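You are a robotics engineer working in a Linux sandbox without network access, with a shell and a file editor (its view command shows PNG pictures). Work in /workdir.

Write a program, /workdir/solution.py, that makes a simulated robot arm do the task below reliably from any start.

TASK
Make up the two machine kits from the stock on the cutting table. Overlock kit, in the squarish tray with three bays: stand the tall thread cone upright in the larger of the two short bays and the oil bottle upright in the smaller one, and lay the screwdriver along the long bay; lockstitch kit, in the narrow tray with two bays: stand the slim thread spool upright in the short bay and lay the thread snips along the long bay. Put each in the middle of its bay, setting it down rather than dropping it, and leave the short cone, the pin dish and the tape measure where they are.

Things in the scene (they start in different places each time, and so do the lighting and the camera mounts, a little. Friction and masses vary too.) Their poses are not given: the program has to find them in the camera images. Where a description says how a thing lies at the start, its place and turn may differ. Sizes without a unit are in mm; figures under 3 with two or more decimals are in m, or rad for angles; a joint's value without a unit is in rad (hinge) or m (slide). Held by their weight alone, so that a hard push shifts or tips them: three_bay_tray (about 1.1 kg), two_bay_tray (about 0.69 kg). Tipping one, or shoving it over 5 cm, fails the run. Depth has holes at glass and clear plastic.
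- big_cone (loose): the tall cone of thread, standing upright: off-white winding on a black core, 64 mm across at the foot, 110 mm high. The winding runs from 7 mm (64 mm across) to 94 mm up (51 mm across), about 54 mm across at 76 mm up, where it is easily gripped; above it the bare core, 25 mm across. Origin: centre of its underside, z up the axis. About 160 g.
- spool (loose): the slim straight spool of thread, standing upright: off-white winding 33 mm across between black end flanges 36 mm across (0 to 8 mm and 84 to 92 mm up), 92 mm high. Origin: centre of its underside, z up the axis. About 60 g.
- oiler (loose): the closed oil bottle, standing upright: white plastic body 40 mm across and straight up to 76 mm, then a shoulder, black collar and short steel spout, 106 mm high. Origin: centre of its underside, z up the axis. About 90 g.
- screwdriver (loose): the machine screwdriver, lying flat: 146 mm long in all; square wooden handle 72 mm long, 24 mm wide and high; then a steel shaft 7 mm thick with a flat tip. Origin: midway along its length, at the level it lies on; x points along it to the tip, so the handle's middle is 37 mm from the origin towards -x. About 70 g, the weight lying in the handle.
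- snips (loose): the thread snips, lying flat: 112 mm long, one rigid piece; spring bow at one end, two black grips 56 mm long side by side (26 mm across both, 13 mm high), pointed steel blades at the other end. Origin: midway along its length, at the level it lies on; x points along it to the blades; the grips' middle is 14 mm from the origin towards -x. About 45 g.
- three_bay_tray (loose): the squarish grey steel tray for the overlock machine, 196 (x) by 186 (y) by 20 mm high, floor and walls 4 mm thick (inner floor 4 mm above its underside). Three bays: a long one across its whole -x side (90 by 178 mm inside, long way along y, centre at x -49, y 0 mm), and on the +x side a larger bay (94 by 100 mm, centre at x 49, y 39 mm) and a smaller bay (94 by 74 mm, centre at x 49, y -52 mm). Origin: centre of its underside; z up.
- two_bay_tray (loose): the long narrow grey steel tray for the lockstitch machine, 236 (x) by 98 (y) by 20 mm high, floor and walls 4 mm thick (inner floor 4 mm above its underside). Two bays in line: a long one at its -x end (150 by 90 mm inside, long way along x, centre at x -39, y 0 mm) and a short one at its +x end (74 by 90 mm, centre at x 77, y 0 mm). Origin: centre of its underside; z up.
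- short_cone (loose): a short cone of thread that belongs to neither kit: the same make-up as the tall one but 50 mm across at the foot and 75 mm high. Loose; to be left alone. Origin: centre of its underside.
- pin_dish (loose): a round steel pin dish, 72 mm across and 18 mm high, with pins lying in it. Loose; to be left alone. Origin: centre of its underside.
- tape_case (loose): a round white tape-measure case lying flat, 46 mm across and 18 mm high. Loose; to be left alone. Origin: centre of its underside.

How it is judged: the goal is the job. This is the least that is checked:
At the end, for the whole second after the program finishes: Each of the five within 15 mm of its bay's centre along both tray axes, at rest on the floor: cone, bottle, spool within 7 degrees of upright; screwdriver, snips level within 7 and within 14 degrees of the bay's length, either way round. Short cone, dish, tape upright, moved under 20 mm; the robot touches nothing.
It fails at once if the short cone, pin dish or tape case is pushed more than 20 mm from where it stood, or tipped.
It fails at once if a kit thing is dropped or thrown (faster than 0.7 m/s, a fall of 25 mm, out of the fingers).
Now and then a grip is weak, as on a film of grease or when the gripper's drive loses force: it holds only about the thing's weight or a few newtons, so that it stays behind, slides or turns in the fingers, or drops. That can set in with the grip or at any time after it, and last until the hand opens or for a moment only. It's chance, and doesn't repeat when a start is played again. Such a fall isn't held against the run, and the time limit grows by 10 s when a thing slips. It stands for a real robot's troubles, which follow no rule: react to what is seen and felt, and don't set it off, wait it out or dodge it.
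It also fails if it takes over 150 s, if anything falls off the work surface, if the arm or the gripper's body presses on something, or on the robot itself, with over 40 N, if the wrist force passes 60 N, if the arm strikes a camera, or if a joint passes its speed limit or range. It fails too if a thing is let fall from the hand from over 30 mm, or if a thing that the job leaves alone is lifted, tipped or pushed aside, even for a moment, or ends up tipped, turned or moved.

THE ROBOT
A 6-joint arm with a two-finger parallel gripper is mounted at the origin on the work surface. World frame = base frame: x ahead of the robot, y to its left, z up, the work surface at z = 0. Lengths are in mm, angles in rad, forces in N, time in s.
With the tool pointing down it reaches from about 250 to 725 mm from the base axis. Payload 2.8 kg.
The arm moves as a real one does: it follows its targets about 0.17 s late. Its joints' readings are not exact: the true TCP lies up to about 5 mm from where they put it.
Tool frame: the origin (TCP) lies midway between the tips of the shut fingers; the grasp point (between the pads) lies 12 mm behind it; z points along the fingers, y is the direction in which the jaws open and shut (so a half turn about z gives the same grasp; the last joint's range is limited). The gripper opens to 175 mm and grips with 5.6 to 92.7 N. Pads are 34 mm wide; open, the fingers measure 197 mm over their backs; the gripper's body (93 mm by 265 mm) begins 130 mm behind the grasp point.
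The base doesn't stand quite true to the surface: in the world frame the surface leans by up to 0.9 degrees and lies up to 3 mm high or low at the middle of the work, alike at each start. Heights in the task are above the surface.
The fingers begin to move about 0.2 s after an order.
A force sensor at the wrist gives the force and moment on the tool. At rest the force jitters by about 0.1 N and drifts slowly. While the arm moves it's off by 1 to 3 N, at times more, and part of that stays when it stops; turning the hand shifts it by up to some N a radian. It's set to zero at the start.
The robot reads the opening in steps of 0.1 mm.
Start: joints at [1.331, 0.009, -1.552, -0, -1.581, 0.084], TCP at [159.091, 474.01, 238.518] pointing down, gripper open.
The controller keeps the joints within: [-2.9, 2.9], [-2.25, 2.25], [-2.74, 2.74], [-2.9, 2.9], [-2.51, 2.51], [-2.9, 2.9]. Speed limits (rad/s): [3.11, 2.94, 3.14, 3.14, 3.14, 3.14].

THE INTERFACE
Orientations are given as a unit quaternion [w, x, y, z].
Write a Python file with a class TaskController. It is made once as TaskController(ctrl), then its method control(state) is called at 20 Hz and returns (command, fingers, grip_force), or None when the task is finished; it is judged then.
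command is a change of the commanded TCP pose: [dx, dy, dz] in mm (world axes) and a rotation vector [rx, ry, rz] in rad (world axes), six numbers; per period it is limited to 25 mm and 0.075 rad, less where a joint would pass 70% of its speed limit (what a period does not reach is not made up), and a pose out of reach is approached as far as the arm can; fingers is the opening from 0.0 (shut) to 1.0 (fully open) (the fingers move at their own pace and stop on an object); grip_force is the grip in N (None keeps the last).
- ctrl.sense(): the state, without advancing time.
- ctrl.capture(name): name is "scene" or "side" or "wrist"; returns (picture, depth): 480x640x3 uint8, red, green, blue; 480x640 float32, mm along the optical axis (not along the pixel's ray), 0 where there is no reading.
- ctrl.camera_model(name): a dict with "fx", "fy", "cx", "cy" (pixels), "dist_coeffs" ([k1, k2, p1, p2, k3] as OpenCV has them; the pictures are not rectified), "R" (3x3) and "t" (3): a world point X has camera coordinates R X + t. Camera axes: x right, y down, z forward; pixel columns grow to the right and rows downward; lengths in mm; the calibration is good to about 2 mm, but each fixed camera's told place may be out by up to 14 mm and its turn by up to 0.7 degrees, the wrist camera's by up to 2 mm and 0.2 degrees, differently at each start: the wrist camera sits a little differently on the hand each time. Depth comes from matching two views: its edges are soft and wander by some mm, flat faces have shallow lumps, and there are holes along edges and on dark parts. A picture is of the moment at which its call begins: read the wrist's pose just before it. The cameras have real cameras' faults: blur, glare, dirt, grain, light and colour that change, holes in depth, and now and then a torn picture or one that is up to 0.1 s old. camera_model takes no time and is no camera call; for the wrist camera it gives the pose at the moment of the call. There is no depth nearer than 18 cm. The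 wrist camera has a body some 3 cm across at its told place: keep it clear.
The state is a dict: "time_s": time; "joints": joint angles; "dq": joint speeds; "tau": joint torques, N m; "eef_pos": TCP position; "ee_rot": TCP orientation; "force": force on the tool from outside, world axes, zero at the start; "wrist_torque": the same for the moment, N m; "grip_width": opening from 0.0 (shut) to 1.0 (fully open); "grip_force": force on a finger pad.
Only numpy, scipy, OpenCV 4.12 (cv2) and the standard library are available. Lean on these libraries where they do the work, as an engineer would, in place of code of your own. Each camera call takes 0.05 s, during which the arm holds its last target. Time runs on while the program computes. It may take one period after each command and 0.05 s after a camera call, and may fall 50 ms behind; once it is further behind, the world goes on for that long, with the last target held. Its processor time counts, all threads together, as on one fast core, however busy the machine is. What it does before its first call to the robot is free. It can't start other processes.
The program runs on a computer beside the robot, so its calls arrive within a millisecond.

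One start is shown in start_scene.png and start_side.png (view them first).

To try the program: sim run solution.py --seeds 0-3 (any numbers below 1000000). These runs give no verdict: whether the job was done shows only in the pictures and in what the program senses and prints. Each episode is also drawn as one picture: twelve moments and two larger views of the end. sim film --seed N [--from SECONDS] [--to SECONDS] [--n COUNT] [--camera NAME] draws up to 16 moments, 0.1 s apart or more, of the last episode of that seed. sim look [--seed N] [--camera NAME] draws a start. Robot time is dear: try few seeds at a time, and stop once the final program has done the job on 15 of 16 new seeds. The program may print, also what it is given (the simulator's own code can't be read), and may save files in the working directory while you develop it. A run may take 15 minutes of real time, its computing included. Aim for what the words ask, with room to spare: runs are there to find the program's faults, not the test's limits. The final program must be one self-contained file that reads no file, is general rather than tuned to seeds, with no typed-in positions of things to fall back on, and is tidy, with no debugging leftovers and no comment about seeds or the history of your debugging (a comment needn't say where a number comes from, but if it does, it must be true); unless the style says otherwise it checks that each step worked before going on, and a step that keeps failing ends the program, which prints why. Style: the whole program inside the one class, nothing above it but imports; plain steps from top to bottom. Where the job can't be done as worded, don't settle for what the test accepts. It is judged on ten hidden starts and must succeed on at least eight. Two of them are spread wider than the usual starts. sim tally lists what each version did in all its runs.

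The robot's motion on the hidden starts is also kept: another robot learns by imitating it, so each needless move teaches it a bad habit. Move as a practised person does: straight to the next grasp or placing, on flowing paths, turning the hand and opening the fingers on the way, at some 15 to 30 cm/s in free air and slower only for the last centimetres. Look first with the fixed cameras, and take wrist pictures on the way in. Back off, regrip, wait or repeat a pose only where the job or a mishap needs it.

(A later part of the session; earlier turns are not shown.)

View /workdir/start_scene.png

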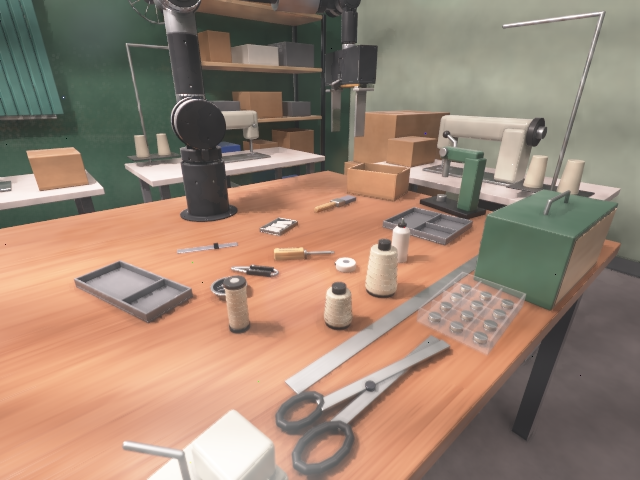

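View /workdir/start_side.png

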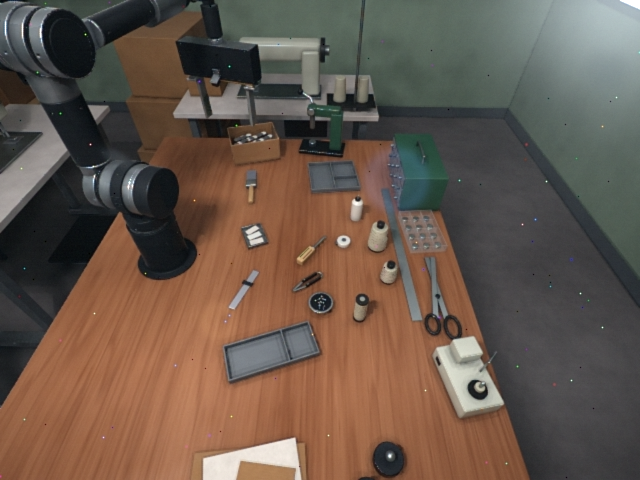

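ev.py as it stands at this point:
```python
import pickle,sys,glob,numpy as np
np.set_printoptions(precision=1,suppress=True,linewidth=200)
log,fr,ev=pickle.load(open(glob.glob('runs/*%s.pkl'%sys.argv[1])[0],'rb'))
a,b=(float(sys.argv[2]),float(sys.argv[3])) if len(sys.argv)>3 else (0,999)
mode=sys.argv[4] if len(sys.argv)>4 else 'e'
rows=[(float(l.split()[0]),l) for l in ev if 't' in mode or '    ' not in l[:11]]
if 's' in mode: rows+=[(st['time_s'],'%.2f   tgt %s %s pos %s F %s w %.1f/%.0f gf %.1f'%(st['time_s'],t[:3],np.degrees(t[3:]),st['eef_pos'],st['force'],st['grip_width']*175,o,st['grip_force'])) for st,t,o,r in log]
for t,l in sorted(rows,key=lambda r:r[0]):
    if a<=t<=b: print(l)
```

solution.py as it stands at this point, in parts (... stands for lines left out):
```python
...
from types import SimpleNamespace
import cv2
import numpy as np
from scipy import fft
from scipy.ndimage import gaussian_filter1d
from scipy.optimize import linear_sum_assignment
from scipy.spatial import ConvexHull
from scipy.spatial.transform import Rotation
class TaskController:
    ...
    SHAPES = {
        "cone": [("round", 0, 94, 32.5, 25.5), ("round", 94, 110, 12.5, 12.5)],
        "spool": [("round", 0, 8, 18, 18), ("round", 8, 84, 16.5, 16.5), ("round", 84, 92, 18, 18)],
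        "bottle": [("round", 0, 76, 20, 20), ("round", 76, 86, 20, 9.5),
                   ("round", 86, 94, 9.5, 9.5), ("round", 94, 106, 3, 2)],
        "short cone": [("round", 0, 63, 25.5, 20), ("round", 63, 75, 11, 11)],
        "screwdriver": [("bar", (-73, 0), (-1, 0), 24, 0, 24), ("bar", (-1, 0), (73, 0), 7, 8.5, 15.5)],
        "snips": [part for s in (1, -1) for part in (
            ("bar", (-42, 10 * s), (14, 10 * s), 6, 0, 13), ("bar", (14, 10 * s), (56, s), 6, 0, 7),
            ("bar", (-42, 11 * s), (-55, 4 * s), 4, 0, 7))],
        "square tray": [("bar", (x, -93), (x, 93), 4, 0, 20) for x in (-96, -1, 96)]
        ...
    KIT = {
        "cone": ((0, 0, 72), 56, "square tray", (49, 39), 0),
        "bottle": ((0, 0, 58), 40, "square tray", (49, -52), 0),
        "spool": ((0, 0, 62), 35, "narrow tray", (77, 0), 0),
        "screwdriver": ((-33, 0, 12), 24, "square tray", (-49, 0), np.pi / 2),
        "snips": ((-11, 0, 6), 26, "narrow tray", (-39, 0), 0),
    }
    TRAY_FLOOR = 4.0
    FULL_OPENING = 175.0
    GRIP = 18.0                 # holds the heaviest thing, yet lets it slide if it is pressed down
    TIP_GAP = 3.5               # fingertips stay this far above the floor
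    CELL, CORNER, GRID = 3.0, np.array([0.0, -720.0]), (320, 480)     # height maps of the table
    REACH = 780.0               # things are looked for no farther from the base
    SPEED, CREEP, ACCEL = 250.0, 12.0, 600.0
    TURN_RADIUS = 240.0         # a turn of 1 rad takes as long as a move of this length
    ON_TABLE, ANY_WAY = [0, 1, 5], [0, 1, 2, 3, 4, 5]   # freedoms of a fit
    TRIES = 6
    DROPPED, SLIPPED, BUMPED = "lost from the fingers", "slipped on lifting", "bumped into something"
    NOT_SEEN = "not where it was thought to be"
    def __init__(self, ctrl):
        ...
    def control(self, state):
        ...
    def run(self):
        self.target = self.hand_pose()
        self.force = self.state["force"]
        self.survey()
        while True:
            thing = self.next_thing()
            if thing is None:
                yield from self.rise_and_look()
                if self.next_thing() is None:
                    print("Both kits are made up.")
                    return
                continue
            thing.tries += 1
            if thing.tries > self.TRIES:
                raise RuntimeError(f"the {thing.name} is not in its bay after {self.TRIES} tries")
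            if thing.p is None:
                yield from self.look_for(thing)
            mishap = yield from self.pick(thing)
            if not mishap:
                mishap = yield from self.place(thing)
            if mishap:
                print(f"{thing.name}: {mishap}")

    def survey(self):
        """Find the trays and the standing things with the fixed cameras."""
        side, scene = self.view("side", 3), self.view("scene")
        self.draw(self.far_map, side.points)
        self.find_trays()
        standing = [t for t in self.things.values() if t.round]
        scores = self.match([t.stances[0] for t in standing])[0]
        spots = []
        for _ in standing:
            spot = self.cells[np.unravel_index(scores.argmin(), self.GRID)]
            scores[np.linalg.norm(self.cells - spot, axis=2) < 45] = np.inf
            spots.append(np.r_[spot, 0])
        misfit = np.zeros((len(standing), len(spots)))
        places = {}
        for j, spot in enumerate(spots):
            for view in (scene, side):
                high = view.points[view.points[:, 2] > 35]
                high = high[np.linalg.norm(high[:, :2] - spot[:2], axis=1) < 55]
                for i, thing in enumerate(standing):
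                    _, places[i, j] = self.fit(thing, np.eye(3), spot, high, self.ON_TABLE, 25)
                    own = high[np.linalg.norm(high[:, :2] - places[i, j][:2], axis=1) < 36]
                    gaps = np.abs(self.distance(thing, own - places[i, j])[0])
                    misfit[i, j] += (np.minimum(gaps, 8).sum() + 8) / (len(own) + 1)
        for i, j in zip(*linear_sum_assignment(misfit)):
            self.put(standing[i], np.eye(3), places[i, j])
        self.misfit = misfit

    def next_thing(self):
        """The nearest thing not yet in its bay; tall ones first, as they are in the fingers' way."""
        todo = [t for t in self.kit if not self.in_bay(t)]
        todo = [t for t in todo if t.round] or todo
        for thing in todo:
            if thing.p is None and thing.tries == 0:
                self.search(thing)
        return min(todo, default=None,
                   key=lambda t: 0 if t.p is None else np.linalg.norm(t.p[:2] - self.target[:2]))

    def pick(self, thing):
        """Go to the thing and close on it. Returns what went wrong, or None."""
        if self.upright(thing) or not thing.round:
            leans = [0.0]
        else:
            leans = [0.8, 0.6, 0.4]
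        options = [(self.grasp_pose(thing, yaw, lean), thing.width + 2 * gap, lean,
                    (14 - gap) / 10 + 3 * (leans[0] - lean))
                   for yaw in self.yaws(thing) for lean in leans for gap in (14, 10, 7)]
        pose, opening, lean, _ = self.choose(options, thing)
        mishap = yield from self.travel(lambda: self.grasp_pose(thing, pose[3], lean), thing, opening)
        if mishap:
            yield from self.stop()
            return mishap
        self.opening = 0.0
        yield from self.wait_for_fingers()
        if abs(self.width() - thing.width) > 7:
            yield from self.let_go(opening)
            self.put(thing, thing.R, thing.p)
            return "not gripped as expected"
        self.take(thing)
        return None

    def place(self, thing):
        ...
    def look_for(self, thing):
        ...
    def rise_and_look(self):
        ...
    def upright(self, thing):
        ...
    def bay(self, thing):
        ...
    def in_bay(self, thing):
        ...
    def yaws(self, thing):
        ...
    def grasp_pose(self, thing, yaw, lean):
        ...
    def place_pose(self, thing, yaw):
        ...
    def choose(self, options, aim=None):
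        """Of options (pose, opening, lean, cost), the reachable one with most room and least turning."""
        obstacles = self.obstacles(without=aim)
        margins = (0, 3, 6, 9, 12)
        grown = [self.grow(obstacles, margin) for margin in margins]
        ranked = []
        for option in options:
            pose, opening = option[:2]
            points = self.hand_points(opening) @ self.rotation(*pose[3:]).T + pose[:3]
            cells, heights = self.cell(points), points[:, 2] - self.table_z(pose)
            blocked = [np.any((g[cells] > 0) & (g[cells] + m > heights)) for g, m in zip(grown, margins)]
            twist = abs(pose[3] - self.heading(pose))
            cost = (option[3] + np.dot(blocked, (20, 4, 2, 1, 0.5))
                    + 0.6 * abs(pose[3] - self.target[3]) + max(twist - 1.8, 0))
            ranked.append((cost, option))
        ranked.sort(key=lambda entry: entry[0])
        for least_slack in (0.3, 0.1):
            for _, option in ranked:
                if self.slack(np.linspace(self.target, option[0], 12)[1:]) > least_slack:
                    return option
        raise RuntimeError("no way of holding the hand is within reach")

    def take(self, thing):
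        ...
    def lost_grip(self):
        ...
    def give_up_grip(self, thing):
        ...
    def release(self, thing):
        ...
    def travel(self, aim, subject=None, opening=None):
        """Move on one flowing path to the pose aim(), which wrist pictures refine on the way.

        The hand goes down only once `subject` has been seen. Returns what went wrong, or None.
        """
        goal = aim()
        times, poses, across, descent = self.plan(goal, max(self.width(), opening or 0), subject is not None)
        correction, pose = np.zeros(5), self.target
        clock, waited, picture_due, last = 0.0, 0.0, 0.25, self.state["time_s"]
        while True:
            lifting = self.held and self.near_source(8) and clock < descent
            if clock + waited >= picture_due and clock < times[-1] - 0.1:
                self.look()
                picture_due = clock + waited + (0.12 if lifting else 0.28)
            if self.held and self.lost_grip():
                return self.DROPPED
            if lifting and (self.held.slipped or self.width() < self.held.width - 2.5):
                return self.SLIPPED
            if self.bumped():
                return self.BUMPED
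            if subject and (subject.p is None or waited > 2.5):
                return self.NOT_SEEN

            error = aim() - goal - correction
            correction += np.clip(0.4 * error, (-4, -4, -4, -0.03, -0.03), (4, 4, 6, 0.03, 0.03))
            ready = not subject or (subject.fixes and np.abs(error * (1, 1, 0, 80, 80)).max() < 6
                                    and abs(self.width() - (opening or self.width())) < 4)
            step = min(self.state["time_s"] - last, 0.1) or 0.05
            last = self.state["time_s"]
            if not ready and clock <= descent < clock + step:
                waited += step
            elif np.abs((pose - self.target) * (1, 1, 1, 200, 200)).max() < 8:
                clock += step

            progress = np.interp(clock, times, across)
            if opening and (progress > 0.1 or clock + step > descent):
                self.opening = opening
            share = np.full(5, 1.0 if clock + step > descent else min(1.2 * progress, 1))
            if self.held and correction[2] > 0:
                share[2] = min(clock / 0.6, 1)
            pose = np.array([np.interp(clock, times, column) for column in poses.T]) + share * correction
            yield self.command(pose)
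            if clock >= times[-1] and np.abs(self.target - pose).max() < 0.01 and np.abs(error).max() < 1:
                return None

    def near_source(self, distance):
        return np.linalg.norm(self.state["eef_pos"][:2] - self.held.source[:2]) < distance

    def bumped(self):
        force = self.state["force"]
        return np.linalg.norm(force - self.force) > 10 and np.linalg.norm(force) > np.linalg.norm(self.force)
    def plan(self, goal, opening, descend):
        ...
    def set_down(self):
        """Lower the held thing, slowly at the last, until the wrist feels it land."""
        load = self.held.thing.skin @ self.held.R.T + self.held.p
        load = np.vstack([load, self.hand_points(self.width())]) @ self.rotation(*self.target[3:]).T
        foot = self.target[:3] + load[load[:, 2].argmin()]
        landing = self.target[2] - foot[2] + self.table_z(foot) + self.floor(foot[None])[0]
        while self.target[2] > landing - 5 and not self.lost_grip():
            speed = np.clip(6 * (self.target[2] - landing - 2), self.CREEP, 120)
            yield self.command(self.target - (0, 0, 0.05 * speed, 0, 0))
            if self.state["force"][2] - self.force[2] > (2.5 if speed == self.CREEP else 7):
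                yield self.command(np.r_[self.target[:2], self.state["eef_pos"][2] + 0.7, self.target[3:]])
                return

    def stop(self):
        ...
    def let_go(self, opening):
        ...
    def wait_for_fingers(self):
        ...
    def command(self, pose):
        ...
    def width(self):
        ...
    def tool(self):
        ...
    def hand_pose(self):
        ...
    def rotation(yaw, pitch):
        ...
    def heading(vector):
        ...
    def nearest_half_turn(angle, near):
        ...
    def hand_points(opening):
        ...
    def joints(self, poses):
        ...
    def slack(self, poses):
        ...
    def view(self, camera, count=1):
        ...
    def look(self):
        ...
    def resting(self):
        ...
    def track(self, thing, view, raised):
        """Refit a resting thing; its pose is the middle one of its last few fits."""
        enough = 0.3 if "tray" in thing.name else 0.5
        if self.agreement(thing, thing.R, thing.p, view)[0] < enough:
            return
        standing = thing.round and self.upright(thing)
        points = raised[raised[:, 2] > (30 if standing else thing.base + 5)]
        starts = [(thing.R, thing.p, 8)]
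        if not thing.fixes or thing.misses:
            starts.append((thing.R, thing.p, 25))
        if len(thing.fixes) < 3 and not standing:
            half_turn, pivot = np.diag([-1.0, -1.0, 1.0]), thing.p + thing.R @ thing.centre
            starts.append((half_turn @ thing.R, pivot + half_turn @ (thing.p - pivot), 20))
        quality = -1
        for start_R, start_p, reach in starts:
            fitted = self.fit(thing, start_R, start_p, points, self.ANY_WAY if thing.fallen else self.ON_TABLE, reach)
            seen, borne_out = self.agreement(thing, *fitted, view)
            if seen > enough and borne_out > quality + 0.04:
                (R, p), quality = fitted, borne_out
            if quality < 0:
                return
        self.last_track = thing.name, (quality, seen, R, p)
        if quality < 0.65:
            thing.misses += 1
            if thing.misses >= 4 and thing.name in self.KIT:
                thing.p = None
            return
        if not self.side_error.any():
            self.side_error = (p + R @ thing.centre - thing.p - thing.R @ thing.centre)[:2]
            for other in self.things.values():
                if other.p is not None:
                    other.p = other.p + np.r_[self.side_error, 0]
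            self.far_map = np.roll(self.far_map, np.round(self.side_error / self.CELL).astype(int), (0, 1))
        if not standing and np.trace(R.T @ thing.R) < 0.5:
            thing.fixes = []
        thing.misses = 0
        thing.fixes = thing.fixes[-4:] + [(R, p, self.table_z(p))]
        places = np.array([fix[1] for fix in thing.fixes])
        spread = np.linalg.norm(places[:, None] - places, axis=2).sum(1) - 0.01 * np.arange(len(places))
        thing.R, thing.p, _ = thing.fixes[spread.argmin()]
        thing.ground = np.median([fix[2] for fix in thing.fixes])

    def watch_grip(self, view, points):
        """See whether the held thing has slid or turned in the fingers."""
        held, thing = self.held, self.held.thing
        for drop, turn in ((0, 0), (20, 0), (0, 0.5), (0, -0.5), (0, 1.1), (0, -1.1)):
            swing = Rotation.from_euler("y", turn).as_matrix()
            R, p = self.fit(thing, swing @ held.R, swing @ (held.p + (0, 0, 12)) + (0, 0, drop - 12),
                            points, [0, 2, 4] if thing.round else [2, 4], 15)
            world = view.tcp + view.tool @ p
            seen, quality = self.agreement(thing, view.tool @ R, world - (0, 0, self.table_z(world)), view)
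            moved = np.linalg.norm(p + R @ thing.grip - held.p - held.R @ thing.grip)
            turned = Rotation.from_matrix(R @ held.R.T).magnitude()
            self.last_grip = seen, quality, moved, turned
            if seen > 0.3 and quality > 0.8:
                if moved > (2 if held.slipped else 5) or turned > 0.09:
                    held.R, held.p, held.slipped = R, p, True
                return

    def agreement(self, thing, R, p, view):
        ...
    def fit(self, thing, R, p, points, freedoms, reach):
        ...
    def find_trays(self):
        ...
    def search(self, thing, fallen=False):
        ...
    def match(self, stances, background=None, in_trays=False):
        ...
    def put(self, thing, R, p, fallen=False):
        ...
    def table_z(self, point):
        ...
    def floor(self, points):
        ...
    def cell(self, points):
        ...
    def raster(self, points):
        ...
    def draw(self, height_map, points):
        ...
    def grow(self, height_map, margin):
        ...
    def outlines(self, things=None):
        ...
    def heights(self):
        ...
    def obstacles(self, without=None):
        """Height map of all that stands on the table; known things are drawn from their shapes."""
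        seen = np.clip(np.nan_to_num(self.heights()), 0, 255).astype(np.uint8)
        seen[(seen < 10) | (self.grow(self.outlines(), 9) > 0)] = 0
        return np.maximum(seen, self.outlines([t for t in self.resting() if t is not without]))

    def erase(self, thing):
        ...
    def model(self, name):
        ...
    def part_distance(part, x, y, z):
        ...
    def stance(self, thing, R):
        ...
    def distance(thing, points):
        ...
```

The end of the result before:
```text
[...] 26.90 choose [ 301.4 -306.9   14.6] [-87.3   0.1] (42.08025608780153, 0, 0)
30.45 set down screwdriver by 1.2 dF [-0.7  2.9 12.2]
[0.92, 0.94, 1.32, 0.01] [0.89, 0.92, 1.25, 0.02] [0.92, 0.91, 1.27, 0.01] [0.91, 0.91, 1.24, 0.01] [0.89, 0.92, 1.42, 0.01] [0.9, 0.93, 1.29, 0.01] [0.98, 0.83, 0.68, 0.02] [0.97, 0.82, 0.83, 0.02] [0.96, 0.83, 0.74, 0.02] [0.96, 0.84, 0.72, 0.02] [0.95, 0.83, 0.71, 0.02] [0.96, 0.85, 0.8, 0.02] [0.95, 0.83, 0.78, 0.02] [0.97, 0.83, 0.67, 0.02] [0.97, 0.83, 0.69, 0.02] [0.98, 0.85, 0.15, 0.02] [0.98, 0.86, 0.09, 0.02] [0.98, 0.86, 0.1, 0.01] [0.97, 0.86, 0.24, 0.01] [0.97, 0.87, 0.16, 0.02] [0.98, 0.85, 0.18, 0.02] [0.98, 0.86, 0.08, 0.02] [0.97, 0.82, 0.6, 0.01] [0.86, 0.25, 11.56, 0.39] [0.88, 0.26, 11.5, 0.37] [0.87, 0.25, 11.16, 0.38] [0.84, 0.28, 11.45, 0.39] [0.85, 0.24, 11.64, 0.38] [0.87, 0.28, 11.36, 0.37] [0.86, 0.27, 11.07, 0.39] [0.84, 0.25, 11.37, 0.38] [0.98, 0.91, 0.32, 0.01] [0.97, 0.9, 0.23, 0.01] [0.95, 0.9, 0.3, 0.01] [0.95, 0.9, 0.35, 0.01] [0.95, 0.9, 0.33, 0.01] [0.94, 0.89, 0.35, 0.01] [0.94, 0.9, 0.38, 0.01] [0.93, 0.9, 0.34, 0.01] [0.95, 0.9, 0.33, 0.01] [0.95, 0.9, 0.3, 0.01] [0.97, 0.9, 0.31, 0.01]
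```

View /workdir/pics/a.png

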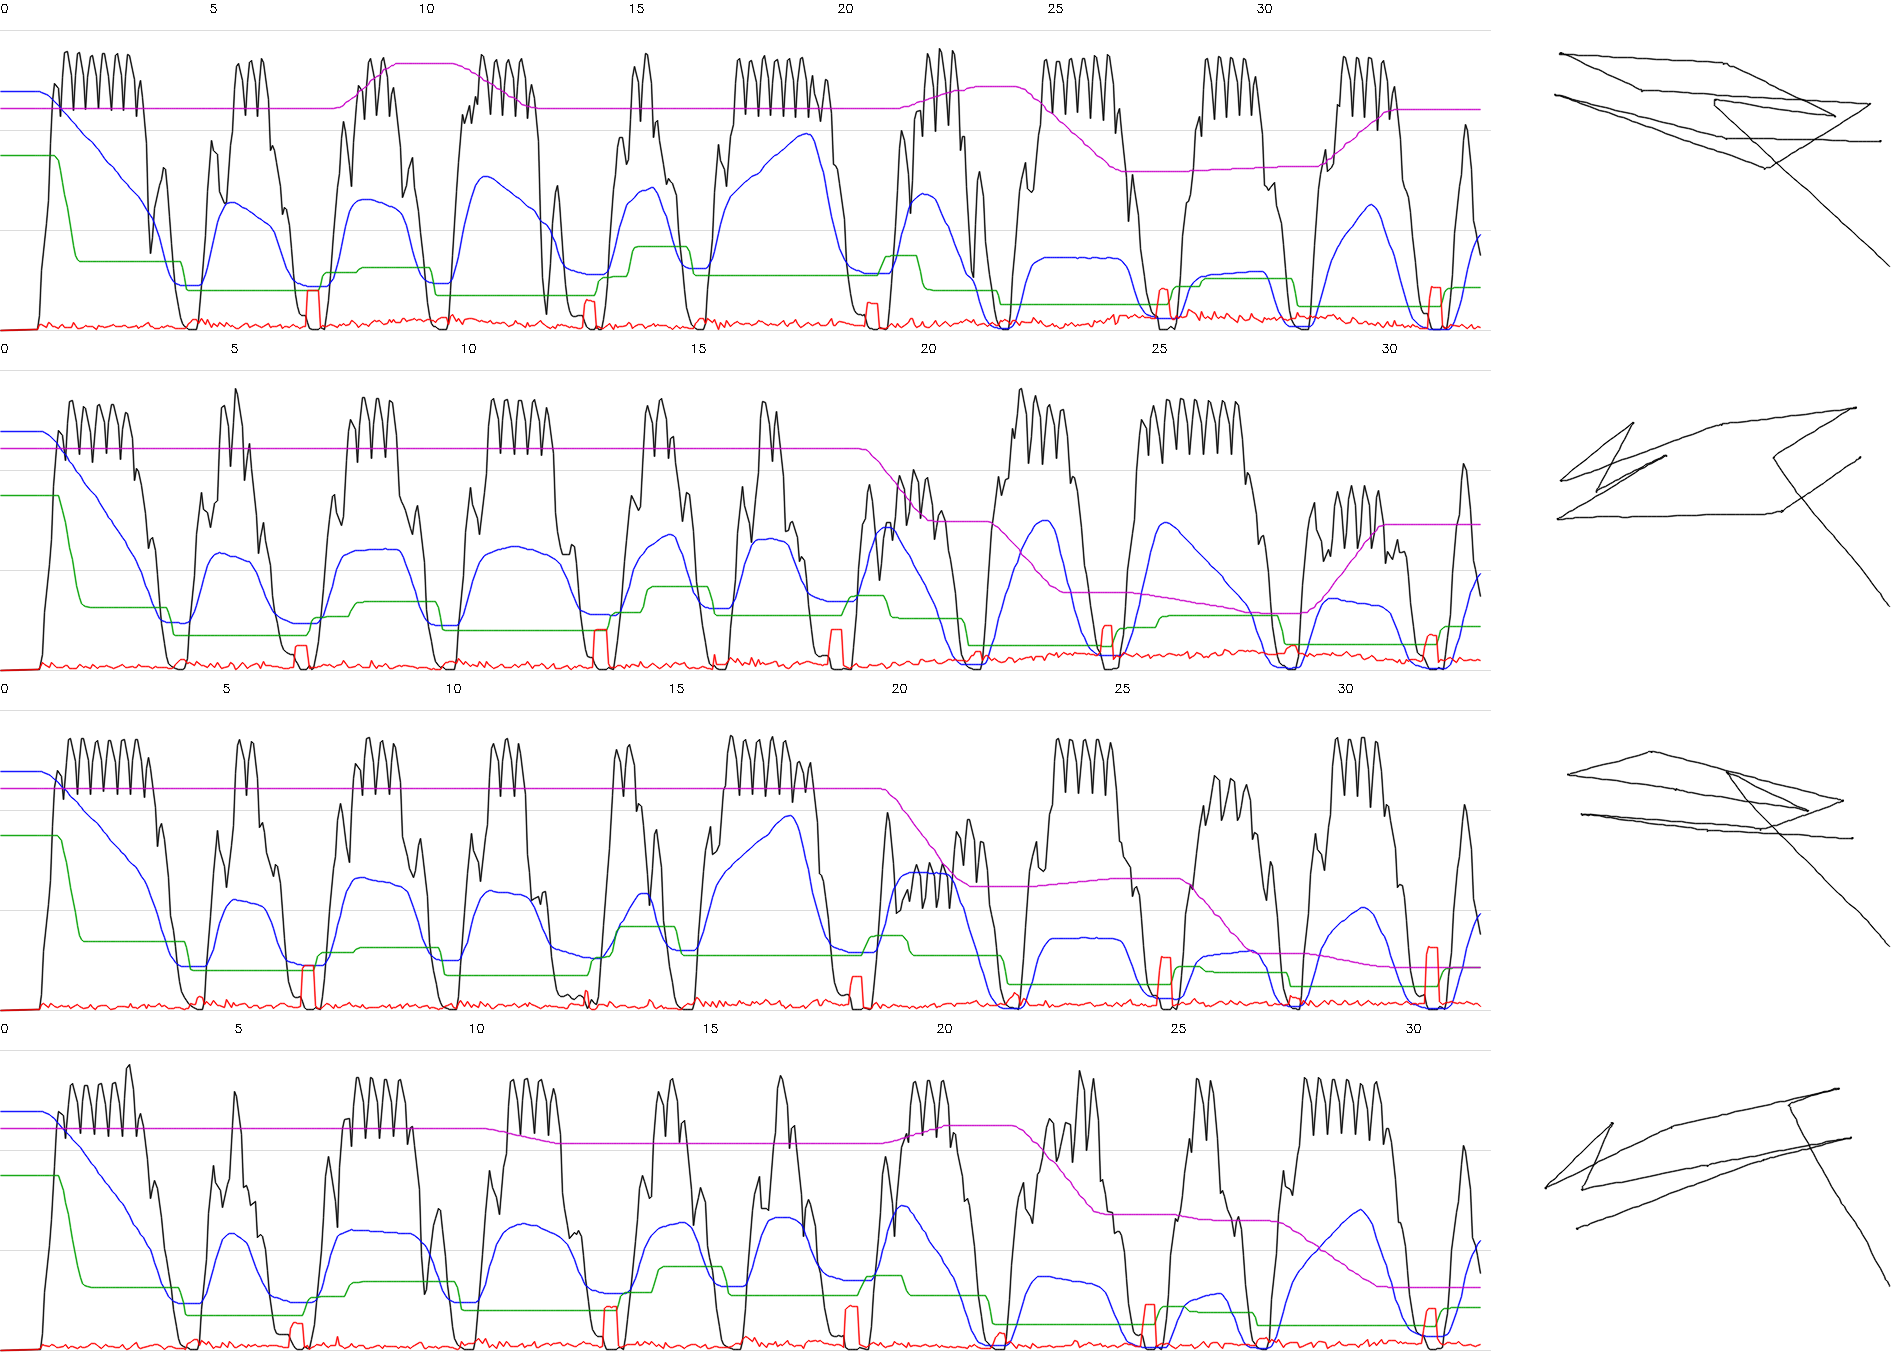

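```bash
cd /workdir; python3 ev.py 13602 12.2 13.4 s; python3 - <<'E'
s=open('solution.py').read()
def sub(a,b,new):
    global s
    i=s.index(a); j=s.index(b,i); s=s[:i]+new+s[j:]
def rep(a,b):
    global s
    assert a in s,a
    s=s.replace(a,b)
sub("        correction, pose = np.zeros(5), self.target","    def near_source",'''        correction, pose = np.zeros(5), self.target
        clock, pace, waited, last = 0.0, 1.0, 0.0, self.state["time_s"] - self.PERIOD
        to_picture = 5
        while True:
            lifting = self.held and self.near_source(8) and clock < descent
            if to_picture == 0:
                self.look()
                urgent = lifting or (subject and not subject.fixes and clock > descent - 0.8)
                to_picture = 2 if urgent else 5
            if self.held and self.lost_grip():
                return self.DROPPED
            if lifting and (self.held.slipped or self.width() < self.held.width - 2.5):
                return self.SLIPPED
            if self.bumped():
                return self.BUMPED
            if subject and (subject.p is None or waited > 2.5):
                return self.NOT_SEEN

            # Follow the aim as it is refined, and ease off before the descent until all is ready.
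            error = aim() - goal - correction
            correction += np.clip(0.4 * error, (-4, -4, -4, -0.03, -0.03), (4, 4, 6, 0.03, 0.03))
            ready = not subject or clock > descent or (
                subject.fixes and np.abs(error * (1, 1, 0, 80, 80)).max() < 6
                and abs(self.width() - (opening or self.width())) < 4)
            pace = min(pace + 0.25, 1 if ready else (descent - clock) / 0.25, 1)
            step, last = min(self.state["time_s"] - last, 2 * self.PERIOD), self.state["time_s"]
            waited += (1 - pace) * step
            if np.abs((pose - self.target) * (1, 1, 1, 200, 200)).max() < 8:
                clock += pace * step
            if opening and (waited or np.interp(clock, times, across) > 0.1):
                self.opening = opening

            # A picture holds the target for a period: make up half of that before it, half after.
            to_picture -= clock < times[-1] - 0.15
            moment = clock + (pace * self.PERIOD / 2 if to_picture == 0 else 0)
            share = np.full(5, min(1.3 * clock / (descent + 1e-3), 1))
            if self.held and correction[2] > 0:
                share[2] = min(clock / 0.6, 1)
            pose = np.array([np.interp(moment, times, column) for column in poses.T]) + share * correction
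            yield self.command(pose)
            if clock >= times[-1] and np.abs(self.target - pose).max() < 0.01 and np.abs(error).max() < 1:
                return None

''')
rep("    TRAY_FLOOR = 4.0\n","    PERIOD = 0.05\n    TRAY_FLOOR = 4.0\n")
rep("0.05 * speed","self.PERIOD * speed")
rep("if seen > 0.3 and quality > 0.8:","if seen > 0.3 and quality > 0.65:")
rep('''            twist = abs(pose[3] - self.heading(pose))
            cost = (option[3] + np.dot(blocked, (20, 4, 2, 1, 0.5))
                    + 0.6 * abs(pose[3] - self.target[3]) + max(twist - 1.8, 0))
''','''            turn, twist = abs(pose[3] - self.target[3]), abs(pose[3] - self.heading(pose))
            narrow_view = abs(np.cos(pose[3] - lane))
            cost = (option[3] + np.dot(blocked, (20, 4, 2, 1, 0.5))
                    + 0.6 * turn + max(twist - 1.8, 0) + 1.3 * max(narrow_view, 0.3))
''')
rep('''        ranked = []
''','''        lane = self.heading(self.trays[0].p - self.trays[1].p)
        ranked = []
''')
rep('''"""Of options (pose, opening, lean, cost), the reachable one with most room and least turning."""''','''"""Of options (pose, opening, lean, cost), the reachable one with most room and least turning.

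        The camera sees farthest along the jaws' axis, so that is best kept along the way between the trays.
        """''')
rep('''        if mishap:
            yield from self.stop()
            return mishap
        self.opening = 0.0''','''        if mishap:
            yield from self.stop()
            if mishap == self.NOT_SEEN:
                thing.p = None
            return mishap
        self.opening = 0.0''')
rep('''        self.misfit = misfit
''','''        self.misfit = misfit
        for thing in self.kit:
            if not thing.round:
                self.search(thing)
''')
rep('''        for thing in todo:
            if thing.p is None and thing.tries == 0:
                self.search(thing)
''','''        unsure = [t for t in todo if not (t.round or t.fixes or t.tries)]
        if unsure:
            self.draw(self.far_map, self.view("side").points)
        for thing in unsure:
            thing.p = None
            self.search(thing)
''')
rep("if not self.side_error.any():","if not self.side_error.any() and (standing or \"tray\" in thing.name):")
rep('''        seen[(seen < 10) | (self.grow(self.outlines(), 9) > 0)] = 0
''','''        seen[(seen < 10) | (self.grow(self.outlines([t for t in self.resting() if t.round or t.fixes]), 15) > 0)] = 0
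        if without:
            seen[self.grow(self.outlines([without]), 15) > 0] = 0
''')
open('solution.py','w').write(s)
E
sim run dev.py --seeds 4-7
```

```text
12.23   tgt [ 589.5 -329.8   59.6] [71.4  0.1] pos [ 589.6 -330.    75.3] F [ 1.  -0.7 -0.9] w 34.6/0 gf 17.7
12.28   tgt [ 589.5 -329.7   59.4] [71.4  0.1] pos [ 589.2 -329.8   70.1] F [ 0.  -0.4 -1. ] w 34.6/0 gf 17.7
12.33   tgt [ 589.5 -329.7   58.8] [71.4  0.1] pos [ 589.  -329.7   66.2] F [ 0.3 -0.1 -1.3] w 34.6/0 gf 17.7
12.38   tgt [ 589.5 -329.7   58.2] [71.4  0.1] pos [ 589.  -329.7   63.5] F [-0.3 -0.  -1.1] w 34.6/0 gf 17.7
12.43   tgt [ 589.5 -329.7   57.6] [71.4  0.1] pos [ 589.1 -329.8   61.9] F [-0.1 -0.2 -1.1] w 34.6/0 gf 17.7
12.48   tgt [ 589.5 -329.7   57. ] [71.4  0.1] pos [ 589.4 -329.9   60.9] F [ 0.1 -0.5 -0.9] w 34.6/0 gf 17.7
12.53   tgt [ 589.5 -329.7   56.4] [71.4  0.1] pos [ 589.6 -330.    60.2] F [ 0.1 -0.3 -0.7] w 34.6/0 gf 17.7
12.58   tgt [ 589.5 -329.7   55.8] [71.4  0.1] pos [ 589.7 -330.1   59.5] F [ 0.  -0.4 -0.7] w 34.6/0 gf 17.7
12.63   tgt [ 589.5 -329.7   55.2] [71.4  0.1] pos [ 589.8 -330.1   58.9] F [-0.2 -0.6 -0.3] w 34.6/0 gf 17.7
12.68   tgt [ 589.5 -329.7   54.6] [71.4  0.1] pos [ 589.8 -330.1   58.1] F [-0.1 -0.3 -0.1] w 34.6/0 gf 17.7
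12.73   tgt [ 589.5 -329.7   54. ] [71.4  0.1] pos [ 589.8 -329.9   57.4] F [ 0.4 -0.2 -0.4] w 34.6/0 gf 17.7
12.78   tgt [ 589.5 -329.7   53.4] [71.4  0.1] pos [ 589.8 -329.9   56.7] F [0.5 0.1 1.6] w 34.6/0 gf 17.7
12.83   tgt [ 589.5 -329.7   52.8] [71.4  0.1] pos [ 589.9 -329.9   56.1] F [ 0.2 -0.2  2.1] w 34.6/0 gf 17.7
12.88   tgt [ 589.5 -329.7   52.2] [71.4  0.1] pos [ 590.  -329.9   55.6] F [ 0.3 -0.1  1.9] w 34.6/0 gf 17.7
12.93   tgt [ 589.5 -329.7   51.6] [71.4  0.1] pos [ 590.  -329.9   55. ] F [ 0.3 -0.6  1.8] w 34.6/0 gf 17.7
12.98 set down spool by 7.8 dF [ 0.3 -0.1  0.7]
12.98   tgt [ 589.5 -329.7   51.6] [71.4  0.1] pos [ 590.  -329.8   54.3] F [ 0.5 -0.5  1.6] w 34.6/53 gf 17.7
13.03   tgt [ 589.5 -329.7   51.6] [71.4  0.1] pos [ 589.9 -329.7   53.5] F [ 0.5 -0.2  1.4] w 34.6/53 gf 17.7
13.08   tgt [ 589.5 -329.7   51.6] [71.4  0.1] pos [ 589.8 -329.7   52.9] F [ 0.6 -0.3  1.4] w 34.6/53 gf 17.7
13.13   tgt [ 589.5 -329.7   51.6] [71.4  0.1] pos [ 589.9 -329.7   52.6] F [ 0.4 -0.4  6.5] w 34.6/53 gf 18.0
13.18   tgt [ 589.5 -329.7   51.6] [71.4  0.1] pos [ 589.9 -329.7   52.6] F [ 0.1 -0.4  6.1] w 34.6/53 gf 18.0
13.23 pick cone [ 646.3 -121.3    0. ] fix 3
13.23 choose [ 646.3 -121.3   58.7] [71.4  0. ] (84, 0.0, 0.0)
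13.23   tgt [ 590.  -328.2   52.4] [71.4  0. ] pos [ 589.8 -329.7   52.3] F [-0.1 -0.3  0.7] w 40.0/53 gf 0.0
13.28   tgt [ 590.7 -325.4   53.8] [71.4  0. ] pos [ 589.5 -329.5   51.9] F [0.1 0.  0.3] w 48.0/53 gf 0.0
13.33   tgt [ 591.8 -321.3   55.9] [71.4  0. ] pos [ 589.3 -329.4   51.7] F [-0.  -0.2  0.2] w 51.3/53 gf 0.0
13.38   tgt [ 593.3 -315.9   58.6] [71.4  0. ] pos [ 589.2 -329.3   51.5] F [ 0.  -0.6  0.2] w 52.4/53 gf 0.0
seed 4: ran (34.87 s, 0.77 s of it while the program computed)
  peaks (forces smoothed over 0.04 s; joint_speed as a share of its limit): {'wrist_N': 21.63, 'joint_speed': 0.2}
  printed:
    Both kits are made up.
      final cone [-0.3  1.7  0. ] 5 1;  final bottle [0.7 4.9 0. ] 5 1;  final spool [0.6 3.8 0. ] 4 1;  final screwdriver [-1.5  1.6  0. ] 2 1;  final snips [1.3 0.5 0. ] 4 1;
     215333_3370
seed 5: ran (35.56 s, 0.76 s of it while the program computed)
  peaks (forces smoothed over 0.04 s; joint_speed as a share of its limit): {'wrist_N': 21.5, 'joint_speed': 0.49}
  printed:
    snips: lost from the fingers
    Both kits are made up.
      final cone [-0.7  1.4  0. ] 5 1;  final bottle [-0.7  0.6  0. ] 5 1;  final spool [-0.2  2.4  0. ] 3 1;  final screwdriver [-1.2  1.   0. ] 4 1;  final snips [-0.5 -5.   0. ] 1 2;
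     215335_3374
seed 6: ran (32.53 s, 0.73 s of it while the program computed)
  peaks (forces smoothed over 0.04 s; joint_speed as a share of its limit): {'wrist_N': 21.05, 'joint_speed': 0.31}
  printed:
    Both kits are made up.
      final cone [-0.7  2.6 -0. ] 5 1;  final bottle [ 1.4  3.3 -0. ] 5 1;  final spool [-3.4  0.7 -0. ] 5 1;  final screwdriver [-0.2  2.  -0. ] 3 1;  final snips [-1.1 -0.2 -0. ] 2 1;
     215329_3375
seed 7: ran (22.26 s, 0.71 s of it while the program computed)
  peaks (forces smoothed over 0.04 s; joint_speed as a share of its limit): {'wrist_N': 56.29, 'joint_speed': 0.18}
  printed:
    16.56 SLID cone [-0.5 -0.  61. ] [-2.2  0.  80.5] tilt 1 w 49.5 f 17.3
    cone: lost from the fingers
    19.31 SLID cone [-0.4  0.  60.8] [-0.3  0.  80.9] tilt 1 w 48.3 f 12.6
    Stopped: the fingers do not open
      final cone [162.2 235.2  -4. ] 0 2;  final bottle [0.5 1.9 0. ] 2 1;  final spool [2.6 3.4 0. ] 4 1;  final screwdriver [111.  201.9  -4. ] 5 0;  final snips [ 158. -232.   -4.] 5 0;
     215326_3376
seed 4 drawn, picture: /workdir/pics/film_29_4.png
seed 5 drawn, picture: /workdir/pics/film_29_5.png
seed 6 drawn, picture: /workdir/pics/film_29_6.png
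seed 7 drawn, picture: /workdir/pics/film_29_7.png
4 run
```

```bash
cd /workdir; python3 ev.py 3376 15.9 21 s; python3 ev.py 3374 | grep -v grip | tail -22
```

```bash
cd /workdir; sim film --seed 7 --from 16 --to 20.5 --n 16 --camera wrist
```

```text
15.91   tgt [632.9 -29.5  57.3] [11.4  0. ] pos [633.1 -29.6  58.6] F [-0.1 -1.   0.1] w 78.5/0 gf 0.0
15.96   tgt [632.9 -29.5  57.3] [11.4  0. ] pos [633.2 -29.5  58.5] F [-0.2 -1.3  0.1] w 68.3/0 gf 0.0
16.01   tgt [632.9 -29.5  57.3] [11.4  0. ] pos [633.3 -29.6  58.4] F [ 0.3 -2.2  0.4] w 56.6/0 gf 0.2
16.06   tgt [632.9 -29.5  57.3] [11.4  0. ] pos [633.3 -29.6  58.4] F [-0.5 -1.4  2.1] w 54.4/0 gf 18.0
16.11   tgt [632.9 -29.5  59.2] [11.4  0. ] pos [633.3 -29.6  58.4] F [-0.4 -1.7  2.5] w 54.4/0 gf 18.0
16.11 got cone w 54.4 G [-0.5 -0.  61. ] yaw 11 pitch 0 f 18.0
16.11 choose [ 468.5 -255.3   68.2] [11.4  0.1] (72.41865782554018, 0, 0)
16.16   tgt [632.9 -29.5  62.4] [11.4  0. ] pos [633.3 -29.6  58.4] F [-0.5 -1.8  3.1] w 54.4/0 gf 18.1
16.21   tgt [632.9 -29.5  67.1] [11.4  0. ] pos [633.3 -29.6  58.3] F [-0.3 -1.7  2.9] w 54.4/0 gf 18.1
16.26   tgt [632.9 -29.5  73.3] [11.4  0. ] pos [633.3 -29.6  58.4] F [-0.2 -1.6  3. ] w 54.4/0 gf 18.1
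16.31   tgt [632.8 -29.6  85.5] [11.4  0. ] pos [632.9 -29.6  58.4] F [ 0.6 -1.5  0.6] w 54.3/0 gf 18.0
16.36   tgt [632.4 -30.1  99.6] [11.4  0. ] pos [631.6 -29.6  59.9] F [-0.1 -1.6 -1.6] w 54.0/0 gf 18.0
16.41   grip [0.97, 0.83, 1.15, 0.01] w 53.5 f 18.0
16.46   tgt [631.1 -32.  111.4] [11.4  0. ] pos [631.  -29.6  70.8] F [-0.4 -0.9  0.6] w 52.4/0 gf 18.0
16.51   tgt [631.1 -32.  105.4] [11.4  0. ] pos [631.7 -29.6  78.4] F [ 0.2 -0.5  0.3] w 51.3/0 gf 18.0
16.56   grip [0.98, 0.84, 19.55, 0.01] w 49.5 f 17.3
16.56 SLID cone [-0.5 -0.  61. ] [-2.2  0.  80.5] tilt 1 w 49.5 f 17.3
16.61   tgt [631.1 -32.   99.4] [11.4  0. ] pos [632.4 -29.6  96.7] F [ 0.7 -2.3  1.6] w 26.7/0 gf 2.1
16.66   tgt [631.1 -32.   93.7] [11.4  0. ] pos [633.2 -29.6 103.3] F [ 0.4 -0.5  2.9] w 24.1/0 gf 18.0
16.71   tgt [631.1 -32.  106.4] [11.4  0. ] pos [633.7 -29.7 105.7] F [-4.4 -2.7 21.1] w 21.4/0 gf 26.6
16.76   tgt [631.1 -32.  106.4] [11.4  0. ] pos [634.6 -31.5 107.2] F [ 4.3 -3.9 19. ] w 8.6/84 gf 4.9
16.76 set down cone by 5.0 dF [ 5.  -2.3 13.6]
16.81   tgt [631.1 -32.  106.4] [11.4  0. ] pos [634.5 -31.7 107.3] F [-1.2 -1.2 27.8] w 3.0/84 gf 13.9
16.86   tgt [631.1 -32.  106.4] [11.4  0. ] pos [634.4 -31.7 107.4] F [ 0.7 -1.3 18. ] w 1.1/84 gf 9.1
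16.91   tgt [631.1 -32.  106.4] [11.4  0. ] pos [633.6 -31.7 107.4] F [ 0.2 -1.3 11.5] w 0.4/84 gf 5.7
16.96   tgt [631.1 -32.  106.4] [11.4  0. ] pos [632.9 -31.7 107.4] F [-0.  -1.6  7.8] w 0.4/84 gf 3.9
17.01   tgt [631.1 -32.  106.4] [11.4  0. ] pos [632.3 -31.2 107.5] F [-0.6  1.2 10.3] w 5.9/84 gf 5.3
17.06   tgt [631.1 -31.9 106.6] [11.4  0. ] pos [632.1 -31.1 107.6] F [-1.1  1.6 11.2] w 16.1/84 gf 6.5
17.06 pick cone [632.9 -29.5   0. ] fix 0
17.06 choose [632.9 -29.5  57.5] [11.4  0. ] (84, 0.0, 0.0)
17.11   tgt [631.2 -31.8 106.8] [11.4  0. ] pos [632.4 -31.1 108.2] F [-0.8  1.1 15.4] w 27.9/84 gf 7.7
17.16   tgt [631.3 -31.7 106.9] [11.4  0. ] pos [632.7 -31.1 108.8] F [-0.7 -0.4 14.3] w 40.3/84 gf 6.8
17.21   tgt [631.4 -31.6 107. ] [11.4  0. ] pos [632.8 -31.1 109. ] F [-0.4 -1.  13.2] w 52.8/84 gf 6.4
17.26   tgt [631.4 -31.5 107.1] [11.4  0. ] pos [632.7 -31.1 109. ] F [-0.3 -1.6  8.5] w 65.4/84 gf 4.1
17.31   tgt [631.5 -31.4 107.1] [11.4  0. ] pos [632.5 -31.1 108.9] F [-0.2 -1.6  2.4] w 76.7/84 gf 1.2
17.41   tgt [631.5 -31.4 107.1] [11.4  0. ] pos [632.3 -31.1 108.8] F [-0.3 -1.5 -0.1] w 83.1/84 gf 0.0
17.46   tgt [631.5 -31.3 107.1] [11.4  0. ] pos [632.2 -30.9 108.8] F [-0.2 -1.5 -0.4] w 83.7/84 gf 0.0
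17.56   tgt [631.6 -31.3 107.1] [11.4  0. ] pos [632.  -30.8 108.8] F [-0.1 -1.3 -0.2] w 83.9/84 gf 0.0
17.61   tgt [630.6 -27.5 107.1] [11.4  0. ] pos [631.9 -30.9 108.7] F [-0.1 -1.4  0.1] w 83.9/84 gf 0.0
17.71   tgt [630.1 -25.1 107. ] [11.4  0. ] pos [631.7 -31.1 108.4] F [ 0.1 -1.9 -0.3] w 83.9/84 gf 0.0
17.76   tgt [630.  -23.4 106.4] [11.4  0. ] pos [631.7 -31.  108.3] F [-0.2 -1.5 -0.5] w 83.9/84 gf 0.0
17.81   tgt [630.  -22.2 104.5] [11.4  0. ] pos [631.7 -30.9 108.2] F [-0.2 -2.  -0.5] w 83.9/84 gf 0.0
17.86   tgt [630.3 -21.2  98.3] [11.4  0. ] pos [631.5 -30.  108. ] F [-0.1 -1.9 -0. ] w 83.9/84 gf 0.0
17.91   tgt [630.3 -20.7  88.8] [11.4  0. ] pos [630.6 -28.3 107.1] F [ 0.2 -1.   0.7] w 83.9/84 gf 0.0
18.01   tgt [630.3 -20.5  81.4] [11.4  0. ] pos [629.7 -24.6 103.6] F [ 0.1 -1.3  0.7] w 83.9/84 gf 0.0
18.06   tgt [630.3 -20.4  75. ] [11.4  0. ] pos [630.2 -23.2 101.2] F [-0.1 -1.3  1.7] w 83.9/84 gf 0.0
18.11   tgt [630.3 -20.3  69.6] [11.4  0. ] pos [630.9 -22.2  97.1] F [ 0.1 -1.1  1.3] w 83.9/84 gf 0.0
18.16   tgt [630.3 -20.3  63.3] [11.4  0. ] pos [631.  -21.5  91.2] F [-0.  -1.1  0.7] w 83.9/84 gf 0.0
18.21   tgt [630.3 -20.3  59.2] [11.4  0. ] pos [630.6 -21.1  84.5] F [ 0.4 -1.4  0.4] w 83.9/84 gf 0.0
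18.31   tgt [630.3 -20.2  57.9] [11.4  0. ] pos [629.6 -20.6  71.7] F [-0.3 -1.8 -1.2] w 83.9/84 gf 0.0
18.36   tgt [630.3 -20.2  57.3] [11.4  0. ] pos [629.4 -20.5  67.1] F [-0.9 -1.1 -0.8] w 83.9/84 gf 0.0
18.41   tgt [630.3 -20.2  57.3] [11.4  0. ] pos [629.5 -20.4  63.6] F [ 0.2 -1.2 -0.3] w 83.9/0 gf 0.0
18.46   tgt [630.3 -20.2  57.3] [11.4  0. ] pos [629.7 -20.4  61.2] F [-0.4 -1.3 -0.7] w 83.9/0 gf 0.0
18.51   tgt [630.3 -20.2  57.3] [11.4  0. ] pos [629.8 -20.3  59.6] F [-0.1 -1.2 -0.4] w 83.9/0 gf 0.0
18.56   tgt [630.3 -20.2  57.3] [11.4  0. ] pos [630.  -20.3  58.8] F [-0.3 -1.5 -0.1] w 83.9/0 gf 0.0
18.61   tgt [630.3 -20.2  57.3] [11.4  0. ] pos [630.2 -20.3  58.5] F [-0.1 -1.7 -0.2] w 83.9/0 gf 0.0
18.66   tgt [630.3 -20.2  57.3] [11.4  0. ] pos [630.4 -20.2  58.3] F [-0.2 -1.5  0. ] w 78.5/0 gf 0.0
18.71   tgt [630.3 -20.2  57.3] [11.4  0. ] pos [630.5 -20.2  58.3] F [-0.3 -1.5  0.2] w 68.3/0 gf 0.0
18.76   tgt [630.3 -20.2  57.3] [11.4  0. ] pos [630.6 -20.2  58.2] F [ 0.6 -6.1  0.8] w 56.6/0 gf 0.4
18.81   tgt [630.3 -20.2  57.3] [11.4  0. ] pos [630.6 -20.1  58.2] F [-0.  -2.1  1.4] w 54.3/0 gf 18.0
18.86   tgt [630.3 -20.2  59.2] [11.4  0. ] pos [630.6 -20.1  58.2] F [-0.  -1.8  1.6] w 54.3/0 gf 18.0
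18.86 got cone w 54.3 G [-0.4  0.  60.8] yaw 11 pitch 0 f 18.0
18.86 choose [ 468.4 -255.3   68. ] [11.4  0.1] (72.28261118097633, 0, 0)
18.91   tgt [630.3 -20.2  62.4] [11.4  0. ] pos [630.6 -20.1  58.2] F [ 0.1 -1.9  1.9] w 54.3/0 gf 18.0
18.96   tgt [630.3 -20.2  67.1] [11.4  0. ] pos [630.6 -20.1  58.2] F [ 0.1 -1.8  1.8] w 54.3/0 gf 18.0
19.01   tgt [630.3 -20.2  73.3] [11.4  0. ] pos [630.6 -20.1  58.2] F [ 0.1 -1.9  1.9] w 54.4/0 gf 14.7
19.06   tgt [630.3 -20.2  85.5] [11.4  0. ] pos [630.3 -20.1  58.3] F [ 1.3 -1.6 -0.1] w 54.4/0 gf 14.3
19.11   tgt [630.2 -20.2 101.1] [11.4  0. ] pos [629.  -20.1  59.8] F [ 0.9 -2.1 -1.4] w 54.1/0 gf 14.3
19.16   grip [0.98, 0.84, 1.92, 0.02] w 53.5 f 14.3
19.21   tgt [630.2 -20.3 117. ] [11.4  0. ] pos [628.4 -20.1  70.8] F [ 0.1 -1.1 -0.4] w 52.5/0 gf 14.3
19.26   tgt [630.2 -20.3 111. ] [11.4  0. ] pos [629.1 -20.1  78.6] F [ 0.3 -1.3 -0.9] w 51.3/0 gf 14.3
19.31   grip [0.98, 0.86, 20.17, 0.02] w 48.3 f 12.6
19.31 SLID cone [-0.4  0.  60.8] [-0.3  0.  80.9] tilt 1 w 48.3 f 12.6
19.36   tgt [630.2 -20.3 105. ] [11.4  0. ] pos [630.3 -20.   98.9] F [-1.2  1.4 -0. ] w 24.4/0 gf 19.7
19.41   tgt [630.2 -20.3  99. ] [11.4  0. ] pos [631.7 -20.1 106.7] F [-0.1 -2.4  3.2] w 22.4/0 gf 2.6
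19.46   tgt [630.2 -20.3  99. ] [11.4  0. ] pos [632.6 -20.  109.8] F [ 0.4 -2.3  3.3] w 7.9/84 gf 0.0
19.46 set down cone by 18.0 dF [ 0.6 -0.9  1.8]
19.51   tgt [630.2 -20.3  99. ] [11.4  0. ] pos [632.1 -20.  109.4] F [-0.3 -1.6  0.7] w 2.7/84 gf 0.0
19.56   tgt [630.2 -20.3  99. ] [11.4  0. ] pos [631.1 -20.  107.7] F [-0.6 -1.2  0.8] w 1.0/84 gf 0.0
19.61   tgt [630.2 -20.3  99. ] [11.4  0. ] pos [631.1 -20.1 107. ] F [-4.6 -2.5 45.3] w 0.4/84 gf 22.8
19.66   tgt [630.2 -20.3  99. ] [11.4  0. ] pos [631.1 -20.1 107. ] F [-6.8 -2.4 45.7] w 0.4/84 gf 22.9
19.71   tgt [630.2 -20.3  99. ] [11.4  0. ] pos [631.3 -19.7 107.1] F [-7.7  7.1 53. ] w 3.3/84 gf 26.4
19.76   tgt [630.2 -20.3  99. ] [11.4  0. ] pos [631.3 -19.4 107.1] F [-8.3  8.1 53.9] w 4.1/84 gf 26.6
19.81   tgt [630.2 -20.3  99. ] [11.4  0. ] pos [631.3 -19.2 107.1] F [-8.9  7.9 54.8] w 4.6/84 gf 27.3
19.86   tgt [630.2 -20.3  99. ] [11.4  0. ] pos [631.4 -19.1 107.1] F [-9.2  7.4 54.8] w 4.8/84 gf 27.4
19.91   tgt [630.2 -20.3  99. ] [11.4  0. ] pos [631.3 -19.1 107.1] F [-9.3  7.2 54.7] w 4.8/84 gf 27.3
19.96   tgt [630.2 -20.3  99. ] [11.4  0. ] pos [631.3 -19.1 107.1] F [-9.4  7.2 54.6] w 4.8/84 gf 27.3
20.01   tgt [630.2 -20.3  99. ] [11.4  0. ] pos [631.3 -19.1 107.1] F [-9.4  7.1 54.7] w 4.8/84 gf 27.3
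20.06   tgt [630.2 -20.3  99. ] [11.4  0. ] pos [631.3 -19.1 107.1] F [-9.4  7.2 54.7] w 4.8/84 gf 27.3
20.11   tgt [630.2 -20.3  99. ] [11.4  0. ] pos [631.4 -19.1 107.1] F [-9.3  7.2 54.7] w 4.8/84 gf 27.3
20.16   tgt [630.2 -20.3  99. ] [11.4  0. ] pos [631.3 -19.1 107.1] F [-9.4  7.2 54.7] w 4.8/84 gf 27.3
20.21   tgt [630.2 -20.3  99. ] [11.4  0. ] pos [631.3 -19.1 107.1] F [-9.3  7.2 54.8] w 4.8/84 gf 27.3
20.26   tgt [630.2 -20.3  99. ] [11.4  0. ] pos [631.3 -19.1 107.1] F [-9.4  7.2 54.7] w 4.8/84 gf 27.3
20.31   tgt [630.2 -20.3  99. ] [11.4  0. ] pos [631.3 -19.1 107.1] F [-9.3  7.2 54.7] w 4.8/84 gf 27.3
20.36   tgt [630.2 -20.3  99. ] [11.4  0. ] pos [631.3 -19.1 107.1] F [-9.3  7.2 54.7] w 4.8/84 gf 27.3
20.41   tgt [630.2 -20.3  99. ] [11.4  0. ] pos [631.3 -19.1 107.1] F [-9.4  7.2 54.7] w 4.8/84 gf 27.3
20.46   tgt [630.2 -20.3  99. ] [11.4  0. ] pos [631.3 -19.1 107.1] F [-9.4  7.2 54.7] w 4.8/84 gf 27.3
20.51   tgt [630.2 -20.3  99. ] [11.4  0. ] pos [631.3 -19.1 107.1] F [-9.4  7.2 54.8] w 4.8/84 gf 27.3
20.56   tgt [630.2 -20.3  99. ] [11.4  0. ] pos [631.3 -19.1 107.1] F [-9.4  7.2 54.8] w 4.8/84 gf 27.3
20.61   tgt [630.2 -20.3  99. ] [11.4  0. ] pos [631.3 -19.1 107.1] F [-9.3  7.3 54.7] w 4.8/84 gf 27.3
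20.66   tgt [630.2 -20.3  99. ] [11.4  0. ] pos [631.3 -19.1 107.1] F [-9.4  7.2 54.7] w 4.8/84 gf 27.3
20.71   tgt [630.2 -20.3  99. ] [11.4  0. ] pos [631.3 -19.1 107.1] F [-9.5  7.2 54.7] w 4.8/84 gf 27.3
20.76   tgt [630.2 -20.3  99. ] [11.4  0. ] pos [631.4 -19.1 107.1] F [-9.4  7.2 54.7] w 4.8/84 gf 27.3
20.81   tgt [630.2 -20.3  99. ] [11.4  0. ] pos [631.3 -19.1 107.1] F [-9.4  7.2 54.7] w 4.8/84 gf 27.3
20.86   tgt [630.2 -20.3  99. ] [11.4  0. ] pos [631.3 -19.1 107.1] F [-9.2  7.2 54.8] w 4.8/84 gf 27.3
20.91   tgt [630.2 -20.3  99. ] [11.4  0. ] pos [631.3 -19.1 107.1] F [-9.3  7.2 54.7] w 4.8/84 gf 27.3
20.96   tgt [630.2 -20.3  99. ] [11.4  0. ] pos [631.3 -19.1 107.1] F [-9.3  7.2 54.7] w 4.8/84 gf 27.3
10.56 choose [659.2 307.2  47.3] [-18.6   0.1] (52.555847719218015, 0, 0)
13.86 set down spool by 2.2 dF [-1.  -0.7  8.1]
14.11 pick bottle [698.8 -42.8   0. ] fix 5
14.11 choose [698.8 -42.8  42.1] [-18.6   0. ] (68, 0.0, 0.0)
17.11 got bottle w 39.6 G [-0.4  0.  47. ] yaw -19 pitch 0 f 18.0
17.11 choose [ 552.4 -372.9   52.4] [-18.6   0.1] (57.58957356808048, 0, 0)
20.26 set down bottle by 1.1 dF [-1.7  0.7 11. ]
20.51 pick screwdriver [535.4 -83.2   0. ] fix 5
20.51 choose [ 548.3 -113.6    2.2] [-66.9   0. ] (38, 0.0, 0.7)
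23.11 got screwdriver w 24.1 G [-33.    0.    4.8] yaw -65 pitch 0 f 17.9
23.11 choose [ 459.4 -339.5   10.3] [-99.1   0. ] (42.08025608780153, 0, 0)
25.56 set down screwdriver by 0.4 dF [-1.1  2.8 16.3]
25.81 pick snips [465.8 224.7   0. ] fix 5
25.81 choose [476.8 224.6  -2.5] [-0.6  0. ] (54, 0.0, 0.0)
29.51 got snips w 25.8 G [-11.4  -0.    4.4] yaw -1 pitch 0 f 18.0
29.51 choose [558.1 339.2   0.3] [-18.5   0.1] (43.84886246713158, 0, 0)
29.91 set down snips by 6.0 dF [-0.3 -0.4  0.4]
30.21 pick snips [466.7 226.2   0. ] fix 0
30.21 choose [477.7 226.   -2. ] [-0.9  0. ] (54, 0.0, 0.0)
31.61 got snips w 25.8 G [-11.1  -0.    4.3] yaw -1 pitch 0 f 18.0
31.61 choose [558.6 337.4  -0.1] [-18.8   0.1] (43.84886246713158, 0, 0)
33.86 set down snips by 7.2 dF [0.1 0.4 1. ]
```

```text
picture: /workdir/pics/part_0_7.png
```

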